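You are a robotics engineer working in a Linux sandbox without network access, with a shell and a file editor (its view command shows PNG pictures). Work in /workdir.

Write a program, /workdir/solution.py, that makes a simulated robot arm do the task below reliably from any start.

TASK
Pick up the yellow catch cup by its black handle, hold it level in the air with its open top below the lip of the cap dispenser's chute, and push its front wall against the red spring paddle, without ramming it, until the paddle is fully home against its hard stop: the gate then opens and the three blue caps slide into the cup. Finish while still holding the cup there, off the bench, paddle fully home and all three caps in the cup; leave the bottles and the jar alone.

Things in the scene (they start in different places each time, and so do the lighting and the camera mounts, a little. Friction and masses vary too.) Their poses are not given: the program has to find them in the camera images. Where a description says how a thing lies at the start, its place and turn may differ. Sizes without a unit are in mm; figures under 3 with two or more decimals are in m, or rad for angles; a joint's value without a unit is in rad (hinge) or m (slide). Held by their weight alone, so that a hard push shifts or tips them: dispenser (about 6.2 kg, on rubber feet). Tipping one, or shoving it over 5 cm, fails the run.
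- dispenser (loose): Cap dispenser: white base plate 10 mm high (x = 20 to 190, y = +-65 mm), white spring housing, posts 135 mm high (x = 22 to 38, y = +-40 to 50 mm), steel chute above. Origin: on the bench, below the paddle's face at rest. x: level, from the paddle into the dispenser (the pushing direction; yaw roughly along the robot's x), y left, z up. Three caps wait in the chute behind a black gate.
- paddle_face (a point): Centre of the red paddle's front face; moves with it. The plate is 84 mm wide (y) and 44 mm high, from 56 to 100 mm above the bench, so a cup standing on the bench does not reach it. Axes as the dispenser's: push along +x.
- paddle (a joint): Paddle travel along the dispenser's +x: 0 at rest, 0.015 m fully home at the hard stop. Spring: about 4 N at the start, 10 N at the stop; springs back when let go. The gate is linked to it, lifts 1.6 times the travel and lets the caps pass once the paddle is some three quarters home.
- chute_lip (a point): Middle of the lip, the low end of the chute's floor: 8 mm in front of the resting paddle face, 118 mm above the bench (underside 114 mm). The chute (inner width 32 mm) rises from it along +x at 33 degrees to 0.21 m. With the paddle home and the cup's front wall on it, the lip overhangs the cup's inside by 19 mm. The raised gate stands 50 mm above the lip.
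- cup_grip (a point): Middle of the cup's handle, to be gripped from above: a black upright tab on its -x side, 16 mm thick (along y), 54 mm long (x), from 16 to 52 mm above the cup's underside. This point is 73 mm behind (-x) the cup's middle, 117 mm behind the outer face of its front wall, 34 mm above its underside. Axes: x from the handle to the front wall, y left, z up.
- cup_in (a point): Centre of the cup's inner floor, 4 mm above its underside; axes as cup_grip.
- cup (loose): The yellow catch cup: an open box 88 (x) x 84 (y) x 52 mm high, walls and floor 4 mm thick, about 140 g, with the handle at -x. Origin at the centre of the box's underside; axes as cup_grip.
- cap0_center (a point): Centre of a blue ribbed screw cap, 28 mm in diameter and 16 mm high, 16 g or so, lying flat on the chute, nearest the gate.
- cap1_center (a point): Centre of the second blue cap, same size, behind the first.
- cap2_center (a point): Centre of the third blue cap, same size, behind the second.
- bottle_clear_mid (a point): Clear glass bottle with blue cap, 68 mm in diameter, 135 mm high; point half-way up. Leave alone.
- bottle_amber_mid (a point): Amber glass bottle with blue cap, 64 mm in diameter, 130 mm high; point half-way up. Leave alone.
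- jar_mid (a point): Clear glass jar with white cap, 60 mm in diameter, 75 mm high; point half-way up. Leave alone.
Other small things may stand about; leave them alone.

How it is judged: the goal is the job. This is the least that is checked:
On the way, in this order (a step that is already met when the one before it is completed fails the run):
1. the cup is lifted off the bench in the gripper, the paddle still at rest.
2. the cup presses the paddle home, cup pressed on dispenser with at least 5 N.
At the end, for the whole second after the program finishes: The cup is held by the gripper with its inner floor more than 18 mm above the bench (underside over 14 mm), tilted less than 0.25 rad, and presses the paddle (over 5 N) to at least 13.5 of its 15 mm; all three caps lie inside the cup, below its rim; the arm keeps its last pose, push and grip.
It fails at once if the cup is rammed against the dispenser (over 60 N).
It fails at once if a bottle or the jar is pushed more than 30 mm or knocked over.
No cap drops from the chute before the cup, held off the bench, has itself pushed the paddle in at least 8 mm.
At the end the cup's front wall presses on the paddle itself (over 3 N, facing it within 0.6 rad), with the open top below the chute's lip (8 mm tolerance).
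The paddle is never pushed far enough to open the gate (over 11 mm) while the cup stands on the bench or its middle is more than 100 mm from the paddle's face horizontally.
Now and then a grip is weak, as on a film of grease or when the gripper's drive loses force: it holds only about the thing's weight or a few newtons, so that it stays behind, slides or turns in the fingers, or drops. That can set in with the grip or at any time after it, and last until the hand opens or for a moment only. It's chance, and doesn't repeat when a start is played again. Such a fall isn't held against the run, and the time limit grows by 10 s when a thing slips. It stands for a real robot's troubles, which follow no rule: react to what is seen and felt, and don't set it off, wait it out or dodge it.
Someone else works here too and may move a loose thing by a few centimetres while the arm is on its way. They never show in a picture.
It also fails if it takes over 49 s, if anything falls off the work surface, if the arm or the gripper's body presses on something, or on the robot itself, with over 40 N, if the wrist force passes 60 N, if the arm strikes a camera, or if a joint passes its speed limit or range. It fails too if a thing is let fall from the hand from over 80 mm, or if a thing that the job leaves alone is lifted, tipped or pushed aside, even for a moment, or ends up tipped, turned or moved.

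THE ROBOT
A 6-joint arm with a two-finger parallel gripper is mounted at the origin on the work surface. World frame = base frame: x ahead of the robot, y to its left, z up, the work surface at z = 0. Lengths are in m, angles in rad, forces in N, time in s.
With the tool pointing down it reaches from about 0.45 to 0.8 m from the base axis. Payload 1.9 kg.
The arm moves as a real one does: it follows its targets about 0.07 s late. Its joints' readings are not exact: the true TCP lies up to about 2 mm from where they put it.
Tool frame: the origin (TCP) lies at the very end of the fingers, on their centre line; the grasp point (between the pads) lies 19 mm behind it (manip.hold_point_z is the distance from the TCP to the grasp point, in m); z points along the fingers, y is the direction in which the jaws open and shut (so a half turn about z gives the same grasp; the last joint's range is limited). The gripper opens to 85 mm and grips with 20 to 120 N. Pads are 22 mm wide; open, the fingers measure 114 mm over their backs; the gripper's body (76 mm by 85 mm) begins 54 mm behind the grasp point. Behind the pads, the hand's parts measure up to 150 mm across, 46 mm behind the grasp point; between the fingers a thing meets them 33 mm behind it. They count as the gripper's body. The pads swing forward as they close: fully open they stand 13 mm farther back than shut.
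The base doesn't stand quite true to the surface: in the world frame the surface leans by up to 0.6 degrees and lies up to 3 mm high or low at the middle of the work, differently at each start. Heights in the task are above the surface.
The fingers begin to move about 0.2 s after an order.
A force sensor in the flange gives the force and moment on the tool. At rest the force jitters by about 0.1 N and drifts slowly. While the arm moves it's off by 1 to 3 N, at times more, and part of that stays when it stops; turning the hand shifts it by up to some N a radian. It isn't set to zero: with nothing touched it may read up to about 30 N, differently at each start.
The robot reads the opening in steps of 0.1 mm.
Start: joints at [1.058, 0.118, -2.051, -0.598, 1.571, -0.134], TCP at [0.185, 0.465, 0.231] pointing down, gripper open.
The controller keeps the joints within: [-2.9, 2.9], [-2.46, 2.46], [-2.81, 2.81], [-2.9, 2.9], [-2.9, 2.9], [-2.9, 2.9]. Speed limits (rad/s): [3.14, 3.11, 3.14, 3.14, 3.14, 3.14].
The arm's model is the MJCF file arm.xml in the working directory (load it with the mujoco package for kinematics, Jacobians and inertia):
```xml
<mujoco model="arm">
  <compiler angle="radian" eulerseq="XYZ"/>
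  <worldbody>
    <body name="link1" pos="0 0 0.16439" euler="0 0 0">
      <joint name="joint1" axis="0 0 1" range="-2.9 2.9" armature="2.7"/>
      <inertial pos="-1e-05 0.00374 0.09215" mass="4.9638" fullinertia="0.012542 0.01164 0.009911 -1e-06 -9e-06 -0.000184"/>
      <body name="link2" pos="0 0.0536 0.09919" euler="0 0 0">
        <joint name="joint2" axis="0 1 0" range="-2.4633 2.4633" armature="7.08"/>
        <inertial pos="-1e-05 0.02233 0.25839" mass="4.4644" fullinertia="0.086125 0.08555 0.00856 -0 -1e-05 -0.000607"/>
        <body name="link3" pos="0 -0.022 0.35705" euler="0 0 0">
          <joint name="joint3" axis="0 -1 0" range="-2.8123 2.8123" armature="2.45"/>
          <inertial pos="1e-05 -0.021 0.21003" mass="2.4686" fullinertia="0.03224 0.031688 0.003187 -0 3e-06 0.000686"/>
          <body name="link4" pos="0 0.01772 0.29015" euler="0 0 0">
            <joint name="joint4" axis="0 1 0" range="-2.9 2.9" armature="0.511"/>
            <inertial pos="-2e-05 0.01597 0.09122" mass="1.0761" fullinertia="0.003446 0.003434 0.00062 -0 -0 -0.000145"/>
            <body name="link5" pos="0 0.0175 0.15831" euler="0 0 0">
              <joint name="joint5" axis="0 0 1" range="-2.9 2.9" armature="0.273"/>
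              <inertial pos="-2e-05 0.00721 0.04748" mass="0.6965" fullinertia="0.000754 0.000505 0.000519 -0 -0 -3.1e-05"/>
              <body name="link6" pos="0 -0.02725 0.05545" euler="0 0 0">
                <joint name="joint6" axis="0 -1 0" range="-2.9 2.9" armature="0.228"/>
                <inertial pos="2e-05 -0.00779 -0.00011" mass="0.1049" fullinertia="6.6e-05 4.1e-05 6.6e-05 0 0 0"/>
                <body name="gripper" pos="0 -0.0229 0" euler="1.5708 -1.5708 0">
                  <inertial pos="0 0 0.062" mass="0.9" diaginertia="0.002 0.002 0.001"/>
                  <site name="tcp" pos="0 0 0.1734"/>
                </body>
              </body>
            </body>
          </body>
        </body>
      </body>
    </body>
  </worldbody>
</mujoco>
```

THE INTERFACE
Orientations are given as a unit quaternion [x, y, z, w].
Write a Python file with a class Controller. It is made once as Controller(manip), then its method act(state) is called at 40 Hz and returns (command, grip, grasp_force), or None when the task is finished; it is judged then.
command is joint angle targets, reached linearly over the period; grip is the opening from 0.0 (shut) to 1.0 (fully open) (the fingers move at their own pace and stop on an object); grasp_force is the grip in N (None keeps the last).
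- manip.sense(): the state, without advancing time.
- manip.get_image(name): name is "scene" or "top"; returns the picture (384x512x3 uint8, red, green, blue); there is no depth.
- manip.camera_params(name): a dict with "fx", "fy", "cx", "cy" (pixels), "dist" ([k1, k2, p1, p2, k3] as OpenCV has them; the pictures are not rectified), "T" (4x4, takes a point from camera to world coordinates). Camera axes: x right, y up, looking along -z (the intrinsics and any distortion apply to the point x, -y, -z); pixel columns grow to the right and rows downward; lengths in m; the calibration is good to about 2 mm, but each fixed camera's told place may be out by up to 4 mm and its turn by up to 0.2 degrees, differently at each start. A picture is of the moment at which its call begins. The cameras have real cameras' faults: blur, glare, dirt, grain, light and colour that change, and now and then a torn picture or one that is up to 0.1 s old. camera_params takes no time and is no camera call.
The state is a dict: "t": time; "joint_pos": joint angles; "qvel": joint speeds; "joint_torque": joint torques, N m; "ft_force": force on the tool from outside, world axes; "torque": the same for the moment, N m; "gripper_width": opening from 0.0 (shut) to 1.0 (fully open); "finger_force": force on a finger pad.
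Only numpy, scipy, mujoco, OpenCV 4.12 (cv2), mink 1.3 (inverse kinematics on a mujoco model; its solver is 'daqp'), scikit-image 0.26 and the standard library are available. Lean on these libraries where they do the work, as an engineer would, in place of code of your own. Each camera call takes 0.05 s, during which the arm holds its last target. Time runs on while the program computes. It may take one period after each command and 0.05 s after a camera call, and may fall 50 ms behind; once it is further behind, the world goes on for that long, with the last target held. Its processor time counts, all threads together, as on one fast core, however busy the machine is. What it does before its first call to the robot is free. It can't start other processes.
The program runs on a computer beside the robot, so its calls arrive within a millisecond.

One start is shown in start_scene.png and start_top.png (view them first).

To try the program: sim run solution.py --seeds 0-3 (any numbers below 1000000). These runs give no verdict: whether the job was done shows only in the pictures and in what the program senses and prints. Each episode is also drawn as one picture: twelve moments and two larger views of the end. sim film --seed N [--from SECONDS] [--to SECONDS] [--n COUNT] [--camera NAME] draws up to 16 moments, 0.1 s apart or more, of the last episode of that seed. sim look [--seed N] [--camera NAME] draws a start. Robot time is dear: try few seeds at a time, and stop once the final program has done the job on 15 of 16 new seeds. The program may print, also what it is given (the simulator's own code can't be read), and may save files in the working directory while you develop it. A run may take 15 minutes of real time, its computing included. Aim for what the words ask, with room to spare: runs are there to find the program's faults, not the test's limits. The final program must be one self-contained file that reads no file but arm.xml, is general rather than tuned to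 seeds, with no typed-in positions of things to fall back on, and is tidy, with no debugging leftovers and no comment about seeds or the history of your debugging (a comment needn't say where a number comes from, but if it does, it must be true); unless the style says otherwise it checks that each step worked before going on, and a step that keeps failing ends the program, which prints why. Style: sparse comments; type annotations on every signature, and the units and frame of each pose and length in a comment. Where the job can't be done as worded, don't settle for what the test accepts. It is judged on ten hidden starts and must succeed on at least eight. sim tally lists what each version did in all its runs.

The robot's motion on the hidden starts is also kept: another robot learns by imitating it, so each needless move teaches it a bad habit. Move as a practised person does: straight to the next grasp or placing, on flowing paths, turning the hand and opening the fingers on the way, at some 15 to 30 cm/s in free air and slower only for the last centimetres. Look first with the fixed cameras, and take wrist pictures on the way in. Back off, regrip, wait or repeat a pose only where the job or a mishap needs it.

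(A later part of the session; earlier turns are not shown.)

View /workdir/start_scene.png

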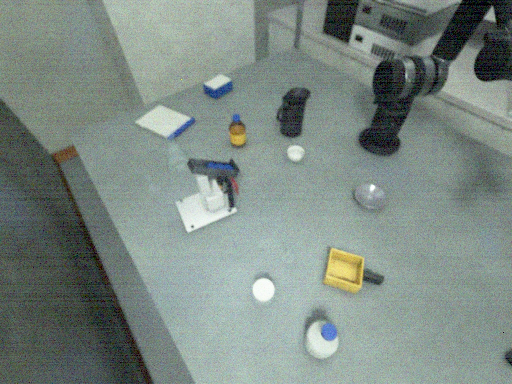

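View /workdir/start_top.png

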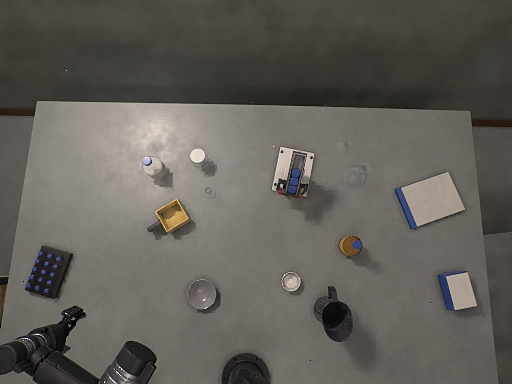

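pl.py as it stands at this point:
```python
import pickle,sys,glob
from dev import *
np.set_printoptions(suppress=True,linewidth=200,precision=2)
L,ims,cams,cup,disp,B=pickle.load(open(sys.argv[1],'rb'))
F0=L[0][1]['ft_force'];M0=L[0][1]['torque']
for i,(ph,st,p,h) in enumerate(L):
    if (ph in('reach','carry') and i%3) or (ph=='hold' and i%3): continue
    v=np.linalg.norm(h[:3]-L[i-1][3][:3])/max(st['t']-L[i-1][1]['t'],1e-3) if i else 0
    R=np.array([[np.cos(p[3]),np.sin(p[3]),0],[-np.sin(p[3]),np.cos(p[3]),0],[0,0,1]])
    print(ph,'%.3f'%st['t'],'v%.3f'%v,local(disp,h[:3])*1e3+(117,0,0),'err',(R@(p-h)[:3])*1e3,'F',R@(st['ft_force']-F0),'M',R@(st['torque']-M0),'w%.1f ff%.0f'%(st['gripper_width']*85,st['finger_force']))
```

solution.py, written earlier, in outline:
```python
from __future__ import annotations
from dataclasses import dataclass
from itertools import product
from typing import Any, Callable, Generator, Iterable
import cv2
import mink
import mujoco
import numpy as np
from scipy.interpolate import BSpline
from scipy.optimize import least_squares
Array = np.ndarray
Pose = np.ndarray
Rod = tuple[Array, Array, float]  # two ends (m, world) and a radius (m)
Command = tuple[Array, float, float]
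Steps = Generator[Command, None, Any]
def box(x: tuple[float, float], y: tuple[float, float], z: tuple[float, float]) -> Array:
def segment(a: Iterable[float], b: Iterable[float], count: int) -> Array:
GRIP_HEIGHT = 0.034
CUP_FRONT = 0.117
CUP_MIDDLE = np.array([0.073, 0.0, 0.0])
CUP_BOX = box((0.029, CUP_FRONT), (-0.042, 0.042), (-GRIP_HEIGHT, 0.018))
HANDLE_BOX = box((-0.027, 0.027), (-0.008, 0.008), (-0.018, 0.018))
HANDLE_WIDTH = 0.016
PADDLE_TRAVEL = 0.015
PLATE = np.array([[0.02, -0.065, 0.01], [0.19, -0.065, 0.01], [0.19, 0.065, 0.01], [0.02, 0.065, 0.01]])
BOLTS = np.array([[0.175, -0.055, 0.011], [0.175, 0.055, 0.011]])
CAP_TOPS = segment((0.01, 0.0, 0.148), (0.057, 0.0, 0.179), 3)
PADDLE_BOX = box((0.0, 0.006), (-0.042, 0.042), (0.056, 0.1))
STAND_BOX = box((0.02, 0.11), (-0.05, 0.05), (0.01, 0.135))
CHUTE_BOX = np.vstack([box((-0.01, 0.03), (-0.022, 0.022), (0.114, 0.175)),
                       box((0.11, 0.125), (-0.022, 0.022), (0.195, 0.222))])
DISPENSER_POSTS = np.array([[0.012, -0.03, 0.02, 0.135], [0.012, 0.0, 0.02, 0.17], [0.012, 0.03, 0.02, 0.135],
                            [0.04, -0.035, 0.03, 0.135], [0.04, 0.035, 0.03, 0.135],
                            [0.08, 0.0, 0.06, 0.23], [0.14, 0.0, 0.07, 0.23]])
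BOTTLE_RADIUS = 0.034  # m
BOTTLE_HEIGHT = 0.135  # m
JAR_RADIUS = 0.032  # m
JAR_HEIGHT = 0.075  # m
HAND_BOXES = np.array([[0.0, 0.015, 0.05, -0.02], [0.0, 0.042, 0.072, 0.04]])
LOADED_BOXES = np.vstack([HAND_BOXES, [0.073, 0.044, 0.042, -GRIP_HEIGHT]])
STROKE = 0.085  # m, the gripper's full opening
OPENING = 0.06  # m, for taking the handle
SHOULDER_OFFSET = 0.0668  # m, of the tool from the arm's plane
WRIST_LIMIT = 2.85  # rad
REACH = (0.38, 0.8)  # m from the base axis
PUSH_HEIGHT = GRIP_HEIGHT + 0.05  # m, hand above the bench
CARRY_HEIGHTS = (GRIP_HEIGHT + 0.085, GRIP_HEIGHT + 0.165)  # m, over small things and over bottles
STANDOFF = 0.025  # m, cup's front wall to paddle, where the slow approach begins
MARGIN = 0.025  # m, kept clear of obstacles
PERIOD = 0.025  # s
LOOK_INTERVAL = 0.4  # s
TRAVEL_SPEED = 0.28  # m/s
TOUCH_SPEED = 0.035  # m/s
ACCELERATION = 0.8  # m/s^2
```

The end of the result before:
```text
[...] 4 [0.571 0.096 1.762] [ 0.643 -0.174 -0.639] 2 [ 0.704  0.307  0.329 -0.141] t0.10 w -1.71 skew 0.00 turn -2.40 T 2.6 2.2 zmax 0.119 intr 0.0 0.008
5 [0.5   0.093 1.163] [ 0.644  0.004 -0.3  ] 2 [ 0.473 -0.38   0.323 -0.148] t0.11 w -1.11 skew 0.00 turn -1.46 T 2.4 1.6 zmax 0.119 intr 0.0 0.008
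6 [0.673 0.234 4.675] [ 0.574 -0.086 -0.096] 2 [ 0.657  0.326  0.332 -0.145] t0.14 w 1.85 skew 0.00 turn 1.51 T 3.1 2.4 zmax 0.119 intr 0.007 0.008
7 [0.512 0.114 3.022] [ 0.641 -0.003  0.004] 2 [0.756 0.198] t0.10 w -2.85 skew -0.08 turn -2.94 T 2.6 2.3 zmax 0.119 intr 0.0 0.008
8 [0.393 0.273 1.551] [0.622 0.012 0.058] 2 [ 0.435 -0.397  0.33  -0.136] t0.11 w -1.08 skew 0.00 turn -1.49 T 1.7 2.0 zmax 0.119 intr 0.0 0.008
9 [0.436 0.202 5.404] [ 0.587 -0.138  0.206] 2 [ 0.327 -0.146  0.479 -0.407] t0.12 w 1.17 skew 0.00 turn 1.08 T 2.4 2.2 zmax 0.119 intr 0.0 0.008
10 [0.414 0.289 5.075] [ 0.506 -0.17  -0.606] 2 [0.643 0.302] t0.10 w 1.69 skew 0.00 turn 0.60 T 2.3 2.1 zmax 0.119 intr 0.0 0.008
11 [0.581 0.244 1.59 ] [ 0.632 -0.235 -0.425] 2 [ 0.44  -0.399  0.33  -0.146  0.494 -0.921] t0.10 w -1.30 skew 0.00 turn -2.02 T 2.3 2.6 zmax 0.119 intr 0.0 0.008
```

```bash
cd /workdir; cat solution.py dbg.py > dev.py; sim run dev.py --seeds 2-9 2>&1 | cut -c1-220
```

```text
seed 2: ran (14.68 s, 0.16 s of it while the program computed)
  peaks (forces smoothed over 0.04 s; joint_speed as a share of its limit): {'wrist_N': 17.33, 'joint_speed': 0.33}; upsets: ['cup was moved 19 mm at 1.7 s']
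  printed:
    tag 0.52_0.23_0.62 cup [0.522 0.229 0.401] disp [ 0.621 -0.097 -0.366] bottles 2 jars 3
    At 2.0 s: the cup has moved
    At 4.7 s: the cup has shifted in the fingers by 5 mm and -0.21 rad
    At 7.9 s: the cup has shifted in the fingers by 7 mm and -0.28 rad
    Done at 13.4 s: paddle home, chute empty, caps in the cup
    [('stop', 12.88, 'depth 17.4'), ('F 17.0', 'r 0.534')] max pitch 0.28 unseen 0 qmax [2.35 1.5  0.16]
seed 3: ran (12.44 s, 0.17 s of it while the program computed)
  peaks (forces smoothed over 0.04 s; joint_speed as a share of its limit): {'wrist_N': 17.66, 'joint_speed': 0.38}; upsets: ['cup was moved 25 mm at 1.4 s']
  printed:
    tag 0.60_0.09_0.65 cup [0.597 0.088 1.843] disp [ 0.647 -0.148  0.321] bottles 2 jars 1
    At 2.1 s: the cup has moved
    At 5.4 s: the cup has shifted in the fingers by -2 mm and 0.19 rad
    Done at 11.1 s: paddle home, chute empty, caps in the cup
    [('stop', 10.64, 'depth 14.8'), ('F 15.7', 'r 0.581')] max pitch 0.24 unseen 2 qmax [2.33 1.46 1.78]
seed 4: ran (14.67 s, 0.09 s of it while the program computed)
  peaks (forces smoothed over 0.04 s; joint_speed as a share of its limit): {'wrist_N': 17.02, 'joint_speed': 0.65}
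  printed:
    tag 0.57_0.10_0.64 cup [0.571 0.096 1.761] disp [ 0.643 -0.174 -0.639] bottles 2 jars 2
    At 4.8 s: the cup has shifted in the fingers by -4 mm and 0.35 rad
    At 8.2 s: the grip has lost its force
    At 8.9 s: the hand ran into something
    Done at 13.4 s: paddle home, chute empty, caps in the cup
    [('stop', 12.87, 'depth 20.4'), ('F 17.3', 'r 0.579')] max pitch 0.349 unseen 2 qmax [2.27 1.38 1.71]
seed 5: ran (11.47 s, 0.1 s of it while the program computed)
  peaks (forces smoothed over 0.04 s; joint_speed as a share of its limit): {'wrist_N': 18.11, 'joint_speed': 0.68}
  printed:
    tag 0.50_0.09_0.64 cup [0.499 0.093 1.149] disp [ 0.644  0.004 -0.3  ] bottles 2 jars 2
    At 4.3 s: the cup has shifted in the fingers by 12 mm and -0.26 rad
    Done at 10.2 s: paddle home, chute empty, caps in the cup
    [('stop', 9.68, 'depth 17.6'), ('F 17.7', 'r 0.553')] max pitch 0.263 unseen 0 qmax [2.37 1.41 1.1 ]
seed 6: ran (9.88 s, 0.11 s of it while the program computed)
  peaks (forces smoothed over 0.04 s; joint_speed as a share of its limit): {'wrist_N': 17.14, 'joint_speed': 0.54}
  printed:
    tag 0.67_0.23_0.57 cup [0.672 0.234 4.681] disp [ 0.574 -0.085 -0.098] bottles 2 jars 2
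    Done at 8.6 s: paddle home, chute empty, caps in the cup
    [('stop', 8.08, 'depth 16.2'), ('F 16.4', 'r 0.482')] max pitch 0.1 unseen 0 qmax [2.52 1.43 1.84]
seed 7: ran (9.4 s, 0.07 s of it while the program computed)
  peaks (forces smoothed over 0.04 s; joint_speed as a share of its limit): {'wrist_N': 18.66, 'joint_speed': 0.71}
  printed:
    tag 0.51_0.11_0.64 cup [0.512 0.114 3.021] disp [ 0.641 -0.003  0.004] bottles 2 jars 1
    Done at 8.1 s: paddle home, chute empty, caps in the cup
    [('stop', 7.6, 'depth 19.9'), ('F 16.4', 'r 0.546')] max pitch 0.106 unseen 0 qmax [2.34 1.36 2.85]
seed 8: stopped at 8.02 s: the force at the wrist passed 60 N (8.02 s, 0.07 s of it while the program computed)
  peaks (forces smoothed over 0.04 s; joint_speed as a share of its limit): {'wrist_N': 70.49, 'joint_speed': 0.35}; upsets: ['cup was moved 16 mm at 1.0 s']
  printed:
    tag 0.39_0.27_0.62 cup [0.393 0.273 1.55 ] disp [0.622 0.012 0.058] bottles 2 jars 2
    At 1.5 s: the cup has moved
    At 5.1 s: the cup has shifted in the fingers by -7 mm and 0.39 rad
    At 7.6 s: the grip has lost its force
seed 9: ran (9.83 s, 0.08 s of it while the program computed)
  peaks (forces smoothed over 0.04 s; joint_speed as a share of its limit): {'wrist_N': 16.69, 'joint_speed': 0.55}; upsets: ['cup was moved 22 mm at 1.9 s']
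  printed:
    tag 0.44_0.20_0.59 cup [0.436 0.202 5.406] disp [ 0.587 -0.138  0.206] bottles 2 jars 2
    At 2.5 s: the cup has moved
    Done at 8.5 s: paddle home, chute empty, caps in the cup
    [('stop', 8.03, 'depth 13.4'), ('F 16.8', 'r 0.513')] max pitch 0.068 unseen 2 qmax [2.52 1.56 1.18]
seed 2 drawn, picture: /workdir/pics/film_24_2.png
seed 3 drawn, picture: /workdir/pics/film_24_3.png
seed 4 drawn, picture: /workdir/pics/film_24_4.png
seed 5 drawn, picture: /workdir/pics/film_24_5.png
seed 6 drawn, picture: /workdir/pics/film_24_6.png
seed 7 drawn, picture: /workdir/pics/film_24_7.png
seed 8 drawn, picture: /workdir/pics/film_24_8.png
seed 9 drawn, picture: /workdir/pics/film_24_9.png
8 run
```

```bash
cd /workdir; cat > pl.py <<'E'
import pickle,sys
from solution import *
np.set_printoptions(suppress=True,linewidth=200,precision=2)
L,ims,cams,S,EV=pickle.load(open(f'logs/{sys.argv[1]}.pkl','rb'))
a,b=map(float,sys.argv[2:4]); k=int(sys.argv[4]) if len(sys.argv)>4 else 1
F0=L[0][0]['ft_force'];M0=L[0][0]['torque']
for i,(st,p,h,q) in enumerate(L):
    if not a<=st['t']<=b or i%k: continue
    v=np.linalg.norm(h[:3]-L[i-1][2][:3])/max(st['t']-L[i-1][0]['t'],1e-3)
    R=np.array([[np.cos(p[3]),np.sin(p[3]),0],[-np.sin(p[3]),np.cos(p[3]),0],[0,0,1]])
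    print('%.3f'%st['t'],'v%.3f'%v,(local(S['dispenser'],h[:3])*1e3+(117,0,0)).round(1),'yaw%.2f'%h[3],'F',(R@(st['ft_force']-F0)).round(1),'M',R@(st['torque']-M0),'w%.1f ff%.0f'%(st['gripper_width']*85,st['finger_force']))
for e in EV:
    if a<=e[0]<=b: print(e)
E
ls logs; python pl.py 0.57_0.10_0.64 7.7 9.3; python pl.py 0.52_0.23_0.62 1 5 4 | cut -c1-170
```

```bash
cd /workdir; sim film --seed 8 --from 4.6 --to 8.0 --n 16
```

```text
0.44_0.20_0.59.pkl
0.50_0.09_0.64.pkl
0.51_0.11_0.64.pkl
0.52_0.23_0.62.pkl
0.57_0.10_0.64.pkl
0.60_0.09_0.65.pkl
0.67_0.23_0.57.pkl
7.717 v0.132 [-51.3  44.8 121.9] yaw0.05 F [0.5 4.  0.2] M [0.11 0.02 0.04] w14.8 ff97
7.742 v0.133 [-52.   41.7 120.9] yaw0.01 F [ 0.2  3.6 -0.9] M [0.1  0.08 0.04] w14.8 ff97
7.767 v0.124 [-52.5  38.7 120.1] yaw-0.03 F [ 0.2  3.1 -0.6] M [0.12 0.07 0.07] w14.8 ff97
7.842 v0.108 [-52.6  30.7 118.9] yaw-0.18 F [-0.8  3.3 -1.4] M [-0.01  0.06  0.02] w14.8 ff97
7.867 v0.067 [-52.5  29.  118.8] yaw-0.20 F [ 0.1  6.5 -0.4] M [0.21 0.07 0.09] w14.8 ff97
7.892 v0.070 [-52.2  27.3 118.8] yaw-0.24 F [-0.   6.  -1.4] M [0.16 0.06 0.1 ] w14.8 ff97
7.917 v0.067 [-51.9  25.7 118.8] yaw-0.29 F [-1.2  6.5 -1. ] M [0.02 0.03 0.03] w14.8 ff97
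7.942 v0.057 [-51.5  24.3 118.9] yaw-0.34 F [-2.4  6.5 -1.6] M [0.12 0.05 0.09] w14.8 ff97
7.967 v0.047 [-51.2  23.2 118.8] yaw-0.39 F [-1.6  5.5 -1.4] M [0.07 0.03 0.07] w14.8 ff97
7.992 v0.039 [-50.8  22.3 118.8] yaw-0.43 F [-2.6  6.4 -1.9] M [ 0.14 -0.01  0.08] w15.4 ff41
8.017 v0.038 [-50.2  21.6 119.1] yaw-0.47 F [-2.3  5.   0.6] M [ 0.14 -0.03  0.1 ] w15.8 ff17
8.042 v0.038 [-49.6  20.9 118.9] yaw-0.50 F [-2.2  5.1 -0.8] M [ 0.13 -0.28  0.1 ] w14.8 ff100
8.067 v0.049 [-48.7  20.1 118.5] yaw-0.52 F [-1.4  5.  -0.7] M [0.22 0.06 0.12] w14.8 ff100
8.092 v0.070 [-47.8  19.  117.4] yaw-0.55 F [-1.2  4.4 -0.8] M [0.18 0.04 0.11] w14.8 ff100
8.117 v0.096 [-47.   17.6 115.7] yaw-0.57 F [-1.   5.7 -1. ] M [0.19 0.03 0.12] w14.8 ff100
8.142 v0.118 [-46.3  16.  113.3] yaw-0.58 F [-0.8  4.5  0.4] M [0.16 0.03 0.12] w14.8 ff100
8.167 v0.132 [-45.8  14.3 110.5] yaw-0.59 F [-0.2  3.8 -0.7] M [0.14 0.01 0.12] w14.8 ff100
8.192 v0.131 [-45.6  12.7 107.7] yaw-0.60 F [-0.4  3.9 -1.5] M [0.14 0.03 0.11] w14.8 ff100
8.217 v0.118 [-45.6  11.2 105.1] yaw-0.61 F [-1.3  4.6 -1.8] M [0.1  0.05 0.12] w14.8 ff100
8.242 v0.094 [-45.7  10.2 103. ] yaw-0.61 F [-0.9  4.9 -1.7] M [0.1  0.05 0.12] w14.8 ff100
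8.267 v0.064 [-45.8   9.5 101.6] yaw-0.61 F [-1.5  5.1 -1.7] M [0.11 0.06 0.12] w14.8 ff100
8.292 v0.034 [-45.9   9.2 100.8] yaw-0.61 F [-1.6  5.1 -1.7] M [0.12 0.07 0.13] w14.8 ff100
8.317 v0.010 [-45.8   9.1 100.6] yaw-0.61 F [-1.7  5.6 -1.5] M [0.14 0.05 0.12] w14.8 ff100
8.392 v0.006 [-45.5   9.3 100.9] yaw-0.61 F [-1.8  5.7 -1. ] M [0.17 0.04 0.13] w14.8 ff100
8.417 v0.004 [-45.5   9.3 101. ] yaw-0.61 F [-1.8  5.3 -1.3] M [0.16 0.05 0.13] w14.8 ff100
8.442 v0.008 [-45.3   9.3 101.1] yaw-0.61 F [-1.9  5.6 -1.2] M [0.18 0.05 0.13] w14.8 ff100
8.467 v0.010 [-45.2   9.4 101.3] yaw-0.61 F [-2.   5.5 -0.7] M [0.17 0.04 0.13] w14.8 ff100
8.492 v0.005 [-45.1   9.4 101.2] yaw-0.62 F [-1.9  5.7 -0.2] M [0.17 0.03 0.13] w14.8 ff100
8.517 v0.022 [-45.1   9.4 100.7] yaw-0.62 F [-2.   4.9 -0.2] M [0.17 0.02 0.14] w14.8 ff100
8.542 v0.050 [-45.2   9.4  99.4] yaw-0.62 F [-2.1  5.   0.1] M [0.18 0.02 0.13] w14.8 ff100
8.567 v0.080 [-45.5   9.3  97.4] yaw-0.62 F [-2.1  4.7 -0.4] M [0.16 0.03 0.14] w14.8 ff100
8.592 v0.107 [-45.9   9.1  94.8] yaw-0.62 F [-1.4  4.3 -0.8] M [0.15 0.04 0.13] w14.8 ff100
8.617 v0.126 [-46.3   9.   91.7] yaw-0.62 F [-0.8  4.8 -0.5] M [0.15 0.04 0.13] w14.8 ff100
8.642 v0.138 [-46.8   8.8  88.3] yaw-0.62 F [-0.6  5.  -1.4] M [0.15 0.05 0.13] w14.8 ff100
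8.667 v0.141 [-47.2   8.6  84.8] yaw-0.62 F [-0.9  6.2 -1. ] M [0.16 0.05 0.13] w14.8 ff100
8.692 v0.140 [-47.5   8.5  81.3] yaw-0.62 F [-1.   5.7 -1.4] M [0.15 0.07 0.13] w14.8 ff100
8.717 v0.136 [-47.8   8.4  77.9] yaw-0.62 F [-2.4  5.6 -1.3] M [0.14 0.07 0.13] w14.8 ff100
8.742 v0.131 [-48.    8.3  74.7] yaw-0.62 F [-1.7  5.3 -1.9] M [0.16 0.07 0.14] w14.8 ff100
8.767 v0.127 [-48.1   8.2  71.5] yaw-0.62 F [-1.1  6.3 -1.1] M [0.16 0.06 0.13] w14.8 ff100
8.792 v0.124 [-48.2   8.2  68.4] yaw-0.62 F [-1.6  5.8 -0.8] M [0.16 0.06 0.13] w14.8 ff100
8.817 v0.122 [-48.2   8.2  65.3] yaw-0.62 F [-1.5  5.4 -1.2] M [0.14 0.04 0.14] w14.8 ff100
8.842 v0.120 [-48.2   8.2  62.3] yaw-0.62 F [-2.   5.7 -1.2] M [0.15 0.05 0.13] w14.8 ff100
8.867 v0.120 [-48.2   8.2  59.3] yaw-0.62 F [-1.5  5.4 -0.6] M [0.15 0.05 0.13] w14.8 ff100
8.892 v0.120 [-48.2   8.2  56.4] yaw-0.62 F [-1.3  6.4 -0.4] M [0.17 0.03 0.13] w14.8 ff100
8.917 v0.121 [-48.3   8.2  53.3] yaw-0.62 F [-1.7  5.7 -1.3] M [0.14 0.05 0.14] w14.8 ff100
8.942 v0.110 [-48.2   8.2  50.6] yaw-0.62 F [-4.9  6.5 13.1] M [-0.13 -0.92  0.12] w14.8 ff102
8.967 v0.096 [-47.8   8.3  48.2] yaw-0.62 F [-3.4  6.1 13.9] M [-0.18 -1.06  0.1 ] w14.8 ff102
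8.992 v0.075 [-48.1   8.2  46.3] yaw-0.62 F [0.7 6.6 7.4] M [ 0.1  -1.38  0.14] w14.8 ff101
9.017 v0.018 [-48.4   8.   46.1] yaw-0.62 F [1.8 6.3 7.8] M [ 0.16 -1.76  0.21] w14.8 ff102
9.042 v0.030 [-48.6   7.9  46.8] yaw-0.62 F [-0.3  4.7  4.5] M [ 0.08 -1.08  0.18] w14.8 ff101
9.067 v0.042 [-48.7   8.   47.9] yaw-0.62 F [-1.1  5.5  0.7] M [ 0.15 -0.13  0.14] w14.8 ff100
9.092 v0.032 [-48.7   8.   48.7] yaw-0.62 F [-1.1  5.  -0.3] M [0.15 0.03 0.13] w14.8 ff100
9.117 v0.023 [-48.7   8.   49.2] yaw-0.62 F [-1.1  5.1 -0.4] M [0.17 0.06 0.13] w14.8 ff100
9.142 v0.015 [-48.6   8.   49.6] yaw-0.62 F [-0.8  5.3 -0.2] M [0.16 0.03 0.14] w14.8 ff100
9.167 v0.008 [-48.6   8.   49.8] yaw-0.62 F [-1.6  5.4  0.9] M [ 0.17 -0.04  0.14] w17.3 ff0
9.192 v0.003 [-48.6   8.   49.9] yaw-0.62 F [-1.6  5.3  0.3] M [ 0.16 -0.03  0.13] w20.7 ff0
9.217 v0.002 [-48.6   8.   49.9] yaw-0.62 F [-1.4  5.7  0.6] M [ 0.17 -0.04  0.13] w24.4 ff0
9.242 v0.004 [-48.7   7.9  49.8] yaw-0.62 F [-1.2  5.6  0.3] M [ 0.16 -0.04  0.13] w28.0 ff0
9.267 v0.005 [-48.8   7.9  49.7] yaw-0.62 F [-1.2  5.3  0.1] M [ 0.15 -0.04  0.14] w31.7 ff0
9.292 v0.004 [-48.9   7.9  49.7] yaw-0.62 F [-1.4  5.2  0.1] M [ 0.15 -0.04  0.14] w35.5 ff0
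(7.77, 'cup_in_hand', array([0.  , 0.13]), 0.017)
(7.77, 'sight_dispenser', ('scene', (array([0., 0., 0.]), 0.87)), 0.011)
(8.32, 'cup_in_hand', array([0.01, 0.11]), 0.016)
1.008 v0.270 [-354.3  333.9  200.5] yaw0.92 F [-0.3  0.5  1.3] M [ 0.   -0.09 -0.  ] w60.0 ff0
1.108 v0.270 [-329.2  327.7  192.7] yaw0.87 F [-0.7 -0.   1.8] M [ 0.01 -0.1  -0.  ] w60.0 ff0
1.208 v0.270 [-304.1  321.4  184.8] yaw0.82 F [-2.5  0.7  0.4] M [ 0.01 -0.13  0.  ] w60.0 ff0
1.308 v0.270 [-280.1  313.7  175.3] yaw0.77 F [-2.  -1.  -0.8] M [ 0.01 -0.12  0.01] w60.0 ff0
1.458 v0.248 [-244.2  304.   162.8] yaw0.70 F [-0.3  1.2 -2. ] M [ 0.1  -0.13  0.01] w60.0 ff0
1.558 v0.277 [-218.3  298.   154.9] yaw0.65 F [-0.1  1.2 -0.7] M [ 0.02 -0.18  0.01] w60.0 ff0
1.658 v0.270 [-193.3  291.7  146.1] yaw0.60 F [-2.1 -0.1 -0.6] M [ 0.05 -0.19  0.01] w60.0 ff0
1.808 v0.283 [-155.6  282.5  131.5] yaw0.52 F [ 1.  -2.7 -2.1] M [-0.13 -0.3   0.01] w60.0 ff0
1.908 v0.175 [-140.2  278.6  124. ] yaw0.49 F [-2.2 -0.7  1.7] M [ 0.02 -0.23  0.01] w60.0 ff0
2.008 v0.124 [-128.8  276.1  117.7] yaw0.47 F [-1.5 -0.3 -1.1] M [-0.02 -0.26  0.01] w60.0 ff0
2.258 v0.021 [-128.   276.9  118.7] yaw0.47 F [-2.1 -0.1  0.5] M [ 0.07 -0.2   0.01] w60.0 ff0
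2.358 v0.079 [-124.1  277.7  116.5] yaw0.47 F [-1.7  0.9  0.4] M [ 0.12 -0.19  0.02] w60.0 ff0
2.458 v0.173 [-111.3  275.4  112.9] yaw0.45 F [-2.9  0.2 -1. ] M [ 0.12 -0.2   0.02] w60.0 ff0
2.558 v0.196 [-91.9 271.6 113.2] yaw0.43 F [-1.  -0.9  1.1] M [ 0.03 -0.25  0.02] w60.0 ff0
2.658 v0.121 [-78.2 268.8 110.4] yaw0.41 F [-1.7 -0.3  0.9] M [ 0.01 -0.28  0.01] w60.0 ff0
2.758 v0.170 [-73.6 267.1  96.6] yaw0.40 F [-0.4  0.6 -1.1] M [ 0.04 -0.24  0.02] w60.0 ff0
2.908 v0.113 [-72.5 267.   73. ] yaw0.40 F [-1.9  0.3 -0.9] M [ 0.07 -0.23  0.02] w60.0 ff0
3.008 v0.104 [-71.9 267.4  62.6] yaw0.40 F [-1.7 -0.7  0.4] M [ 0.07 -0.24  0.01] w60.0 ff0
3.108 v0.097 [-72.3 267.1  52.7] yaw0.40 F [-0.8 -0.4  0.4] M [ 0.08 -0.24  0.03] w60.0 ff0
3.208 v0.088 [-72.7 266.7  43.6] yaw0.40 F [-1.7 -1.2  0.2] M [ 0.06 -0.24  0.02] w60.0 ff0
3.308 v0.063 [-73.4 266.3  36. ] yaw0.40 F [-1.4 -1.6  0.3] M [ 0.06 -0.22  0.02] w60.0 ff0
3.508 v0.000 [-73.6 266.1  33.1] yaw0.40 F [-0.9 -0.8  0.3] M [ 0.08 -0.23  0.03] w39.4 ff0
3.608 v0.001 [-73.6 266.1  33.1] yaw0.40 F [-1.1 -0.9  0.4] M [ 0.06 -0.24  0.03] w24.4 ff0
3.708 v0.002 [-73.4 266.3  33.4] yaw0.40 F [-1.8  0.2  3.4] M [ 0.5  -0.15  0.11] w14.8 ff97
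3.808 v0.029 [-73.3 266.4  34.6] yaw0.40 F [-1.1  0.1 -1.3] M [ 0.08 -0.15  0.02] w14.8 ff97
3.908 v0.076 [-73.8 266.   39.8] yaw0.40 F [-0.9  0.3 -2.3] M [ 0.07 -0.12  0.02] w14.8 ff97
4.008 v0.176 [-74.1 265.7  53.7] yaw0.40 F [ 0.3 -0.1 -3.9] M [ 0.08 -0.13  0.02] w14.8 ff97
4.158 v0.278 [-73.4 263.4  90.7] yaw0.40 F [-3.3  0.9  1. ] M [ 0.08 -0.15  0.02] w14.8 ff97
4.258 v0.192 [-71.5 255.8 109.6] yaw0.37 F [ 1.3 -0.1 -0.9] M [ 0.19 -0.19  0.04] w14.8 ff97
4.358 v0.235 [-70.4 237.1 118.2] yaw0.32 F [-2.   0.3 -1.2] M [ 0.18 -0.23  0.04] w14.8 ff97
4.458 v0.266 [-69.6 210.9 119.1] yaw0.25 F [-1.9  0.7 -1.1] M [ 0.13 -0.15  0.04] w14.8 ff97
4.608 v0.163 [-66.9 175.4 118.4] yaw0.14 F [-1.1 -1.5 -1. ] M [ 0.21 -0.16  0.05] w14.8 ff97
4.708 v0.138 [-64.8 159.5 118.5] yaw0.09 F [-1.6 -3.1 -0.5] M [ 0.02 -0.16  0.03] w14.8 ff97
4.808 v0.013 [-64.  153.9 118.6] yaw0.08 F [-1.1 -0.9 -2.3] M [ 0.1  -0.18  0.03] w14.8 ff97
4.958 v0.010 [-63.6 154.1 119. ] yaw0.08 F [-1.9 -0.9 -2.6] M [ 0.15 -0.16  0.04] w14.8 ff97
(1.33, 'sight_cup', ('scene', (array([-0., -0.,  0.]), 1.0)), 0.008)
(1.73, 'sight_cup', ('scene', (array([ 0.02, -0.01, -0.  ]), 1.0)), 0.011)
(2.06, 'sight_cup', ('top', (array([ 0.02, -0.01,  0.01]), 0.91)), 0.015)
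(2.06, 'sight_cup', ('scene', (array([ 0.02, -0.01, -0.  ]), 1.0)), 0.008)
(2.06, 'sight_cup', ('top', (array([ 0.02, -0.01,  0.01]), 0.91)), 0.008)
(2.06, 'sight_cup', ('scene', (array([ 0.02, -0.01, -0.  ]), 1.0)), 0.008)
(2.78, 'sight_cup', ('scene', (array([-0.  , -0.  , -0.01]), 1.0)), 0.011)
(3.31, 'sight_cup', ('scene', (array([-0.  , -0.  , -0.01]), 1.0)), 0.012)
(3.38, 'sight_dispenser', ('top', (array([-0., -0.,  0.]), 1.68)), 0.016)
(4.08, 'cup_in_hand', array([ 0.  , -0.13]), 0.018)
(4.08, 'sight_dispenser', ('scene', (array([0., 0., 0.]), 1.12)), 0.012)
(4.48, 'cup_in_hand', array([ 0.01, -0.21]), 0.016)
(4.83, 'cup_in_hand', array([-0.  ,  0.01]), 0.016)
```

```text
picture: /workdir/pics/part_0_8.png
```

View /workdir/pics/part_0_8.png

```bash
cd /workdir; cat > t6.py <<'E'
import pickle,glob,time,sys
from solution import *
np.set_printoptions(suppress=True,linewidth=200,precision=3)
arm=Arm(.0187);tiles=[]
for f in sorted(glob.glob('logs/*.pkl')):
    L,ims,cams,SS,EV=pickle.load(open(f,'rb'));S=Scene();vars(S).update(SS);print(f,S.cup_bias.get('scene'))
    for n,st,im,p in ims:
        if n!='scene' or st['finger_force']<5: continue
        q,qv=st['joint_pos'],st['qvel']
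        v=View(n,im,cams[n],[r for a in(0,.08) for r in arm.rods(q-a*qv,.015)]); v.hide_bottles(S.bottles)
        h=arm.hand(q,p[3]);rate=(h-arm.hand(q-.05*qv,h[3]))/.05
        r=S.cup_in_hand(v,h,rate)
        bad=r is None or abs(r[1])>.1
        print('  %.2f'%st['t'],r and np.array(r),rate[:4],len(tiles) if bad else '')
        if bad:
            I=cv2.resize(im,None,fx=3,fy=3,interpolation=cv2.INTER_CUBIC)
            for a,c in((0,(255,0,0)),(.1,(0,255,0))): cv2.polylines(I,[np.int32((v.hull(place(h-rate*a,CUP_BOX))+.5)*3-.5)],True,c,1)
            o=cup_outline(v,shifted(h,.06,up=-.02)[:3],.1,S.dispenser)
            if o:
                for x in o.points: cv2.circle(I,np.int32((x+.5)*3).tolist(),1,(0,255,255),-1)
            tiles.append(cv2.getRectSubPix(I,(260,260),tuple(map(float,v.project(shifted(h,.06)[:3])*3))))
tiles+=[tiles[0]*0]*(-len(tiles)%7)
cv2.imwrite('pics/z.png',np.vstack([np.hstack(tiles[r:r+7]) for r in range(0,len(tiles),7)])[...,::-1])
E
python t6.py
```

View /workdir/pics/z.png

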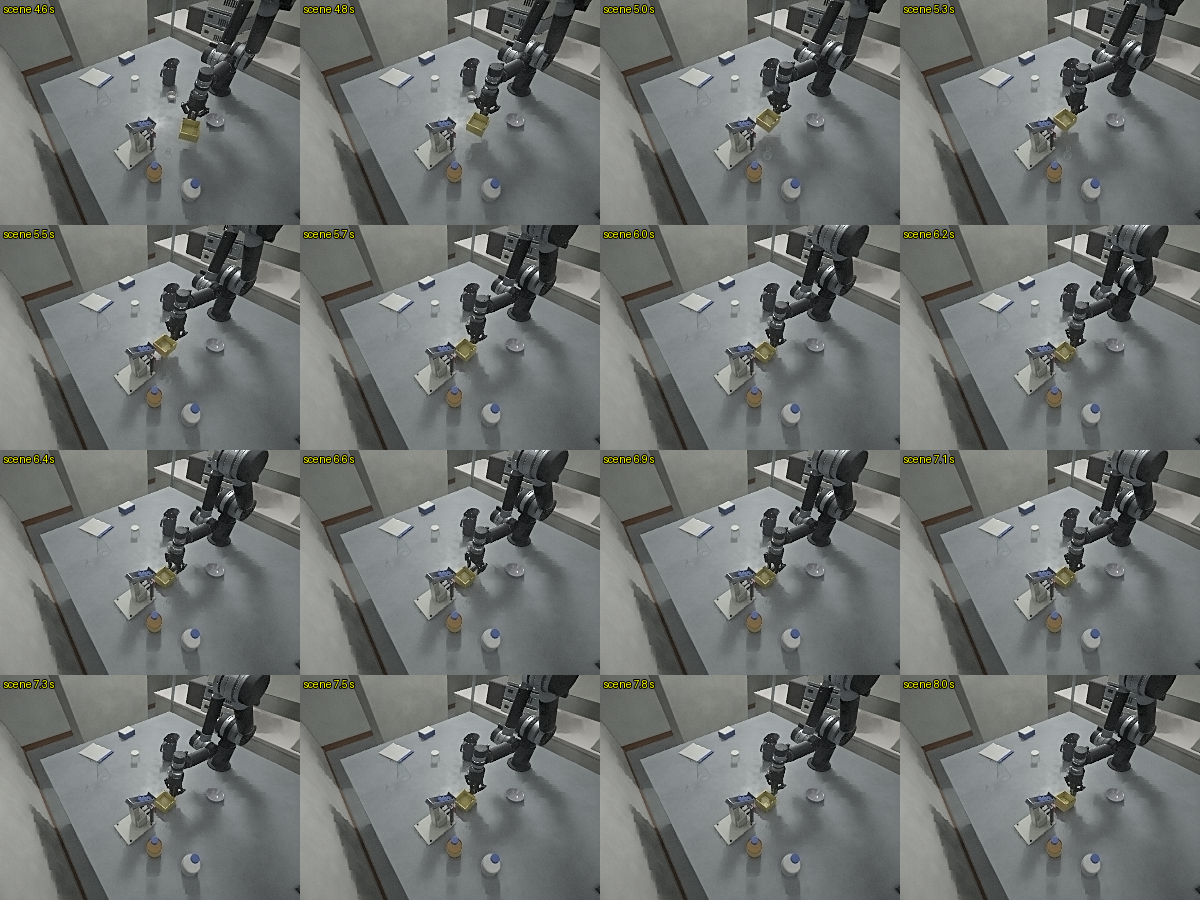

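```text
logs/0.44_0.20_0.59.pkl [-0.005 -0.    -0.014]
  4.66 [ 0.001 -0.021] [-0.002 -0.023  0.242  0.059] 
  5.06 [0.003 0.066] [-0.016 -0.271 -0.013  0.791] 
  5.46 [0.003 0.047] [ 0.011 -0.26  -0.     0.811] 
  5.88 [0.002 0.023] [ 0.022 -0.259 -0.007  0.774] 
  6.28 [-0.     0.019] [ 0.044 -0.059 -0.126  0.137] 
  6.48 [0.007 0.004] [ 0.065  0.011  0.02  -0.003] 
  6.88 None [ 0.035  0.009 -0.003  0.006] 0
  8.33 None [-0.001  0.    -0.001 -0.001] 1
logs/0.50_0.09_0.64.pkl [-0.002 -0.002 -0.028]
  3.62 [-0.003  0.004] [-0.015 -0.006  0.239 -0.071] 
  4.03 [ 0.012 -0.263] [-0.055 -0.055 -0.033 -1.864] 2
  4.38 [-0.001  0.04 ] [-0.001 -0.001  0.    -0.054] 
  6.90 [ 0.002 -0.058] [-0.014 -0.005  0.239 -0.01 ] 
  7.30 [ 0.003 -0.032] [-0.044 -0.076 -0.035 -1.775] 
  7.88 [0.002 0.062] [ 0.052 -0.009  0.022 -0.007] 
  8.28 [0.003 0.031] [ 0.033 -0.012 -0.003 -0.001] 
  8.68 [0.003 0.016] [ 0.032 -0.011 -0.002 -0.003] 
  9.97 [0.002 0.038] [ 0.001 -0.001  0.001 -0.001] 
logs/0.51_0.11_0.64.pkl [-0.001  0.     0.003]
  3.80 [-0.001  0.026] [-0.009 -0.018  0.237 -0.209] 
  4.20 [-0.001  0.097] [-0.022 -0.128  0.002 -1.72 ] 
  4.60 [-0.004  0.106] [-0.043 -0.085  0.    -1.796] 3
  5.03 [-0.002 -0.038] [-0.039 -0.022 -0.    -1.888] 
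  5.42 [-0.006  0.073] [ 0.025 -0.014 -0.048 -1.797] 
  5.83 [-0.003  0.054] [ 0.041 -0.006  0.015 -0.017] 
  6.22 [-0.004  0.096] [ 0.033  0.006 -0.004  0.008] 
  6.62 [-0.001  0.044] [ 0.034  0.    -0.001  0.002] 
  7.90 [-0.003  0.063] [ 0.001 -0.001 -0.    -0.   ] 
logs/0.52_0.23_0.62.pkl [-0.004  0.    -0.003]
  4.08 [ 0.    -0.126] [-0.003 -0.013  0.246 -0.019] 4
  4.48 [ 0.005 -0.207] [-0.072 -0.26  -0.001 -0.782] 5
  4.83 [-0.001  0.015] [ 0.002  0.004  0.003 -0.009] 
  7.26 [ 0.    -0.049] [-0.011 -0.002  0.241 -0.001] 
  7.66 [ 0.007 -0.28 ] [-0.069 -0.259 -0.02  -0.818] 6
  8.01 [-0.001  0.046] [ 0.002 -0.     0.002 -0.012] 
  10.43 [-0.001  0.008] [ 0.01  -0.002  0.198 -0.003] 
  10.83 [-0.     0.065] [-0.019 -0.131 -0.007 -0.127] 
  11.08 [-0.     0.057] [ 0.034 -0.008 -0.008  0.008] 
  11.48 [0.001 0.044] [ 0.034 -0.014 -0.    -0.003] 
  11.88 [0.001 0.039] [ 0.032 -0.013 -0.001 -0.001] 
  13.18 [-0.001  0.054] [-0.     0.001 -0.001  0.002] 
logs/0.57_0.10_0.64.pkl [-0.002 -0.002  0.006]
  3.79 [-0.     0.074] [-0.012 -0.019  0.236 -0.157] 
  4.19 None [ 0.007 -0.151  0.015 -1.642] 7
  4.59 [-0.004  0.349] [-0.046 -0.105 -0.    -1.739] 8
  4.94 [-0.006  0.092] [ 0.001 -0.     0.001 -0.048] 
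  7.37 [-0.004  0.048] [-0.013  0.002  0.24  -0.012] 
  7.77 [0.002 0.134] [-0.079 -0.085 -0.028 -1.775] 9
  8.32 [0.005 0.107] [ 0.002 -0.002 -0.002 -0.013] 10
  10.57 [-0.001 -0.006] [ 0.006 -0.002  0.187  0.003] 
  11.09 [ 0.    -0.001] [ 0.018 -0.017 -0.011  0.006] 
  11.49 [0.002 0.007] [ 0.027 -0.02  -0.002  0.001] 
  11.89 [0.004 0.009] [ 0.029 -0.021  0.     0.001] 
  13.17 None [ 0.001 -0.001  0.001 -0.002] 11
logs/0.60_0.09_0.65.pkl [-0.     0.001  0.002]
  4.34 [-0.    0.03] [-0.008 -0.02   0.251 -0.048] 
  4.74 [-0.003  0.132] [-0.134 -0.21   0.009 -0.995] 12
  5.14 [-0.002  0.188] [-0.078 -0.217  0.001 -1.139] 13
  5.49 [-0.003  0.24 ] [-0.003  0.002 -0.001 -0.024] 14
  7.94 [-0.003  0.049] [-0.011  0.004  0.241 -0.023] 
  8.34 [0.003 0.   ] [-0.043 -0.183 -0.014 -1.004] 
  8.74 [0.    0.042] [ 0.05  -0.122 -0.157 -0.346] 
  9.04 [0.005 0.006] [0.051 0.009 0.02  0.012] 
  9.44 [0.005 0.01 ] [ 0.033  0.011 -0.003 -0.   ] 
  9.84 None [ 0.027  0.01  -0.005 -0.013] 15
  10.94 None [ 0.    -0.002  0.    -0.001] 16
logs/0.67_0.23_0.57.pkl [-0.001 -0.002 -0.016]
  4.36 [-0.002  0.01 ] [-0.017 -0.011  0.25   0.079] 
  4.76 [0.  0.1] [-0.216 -0.128  0.014  0.917] 17
  5.16 [ 0.001 -0.013] [-0.171 -0.175  0.001  0.961] 
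  5.58 [-0.     0.047] [-0.123 -0.218  0.001  0.941] 
  5.98 [-0.003  0.072] [-0.065 -0.243 -0.018  0.823] 
  6.43 [ 0.004 -0.004] [ 0.054 -0.013  0.017  0.01 ] 
  6.83 [ 0.005 -0.003] [ 0.034  0.001 -0.005  0.006] 
  7.23 [ 0.004 -0.022] [ 0.034 -0.004 -0.001  0.   ] 
  8.38 [0.003 0.034] [ 0.002  0.     0.001 -0.001]
```

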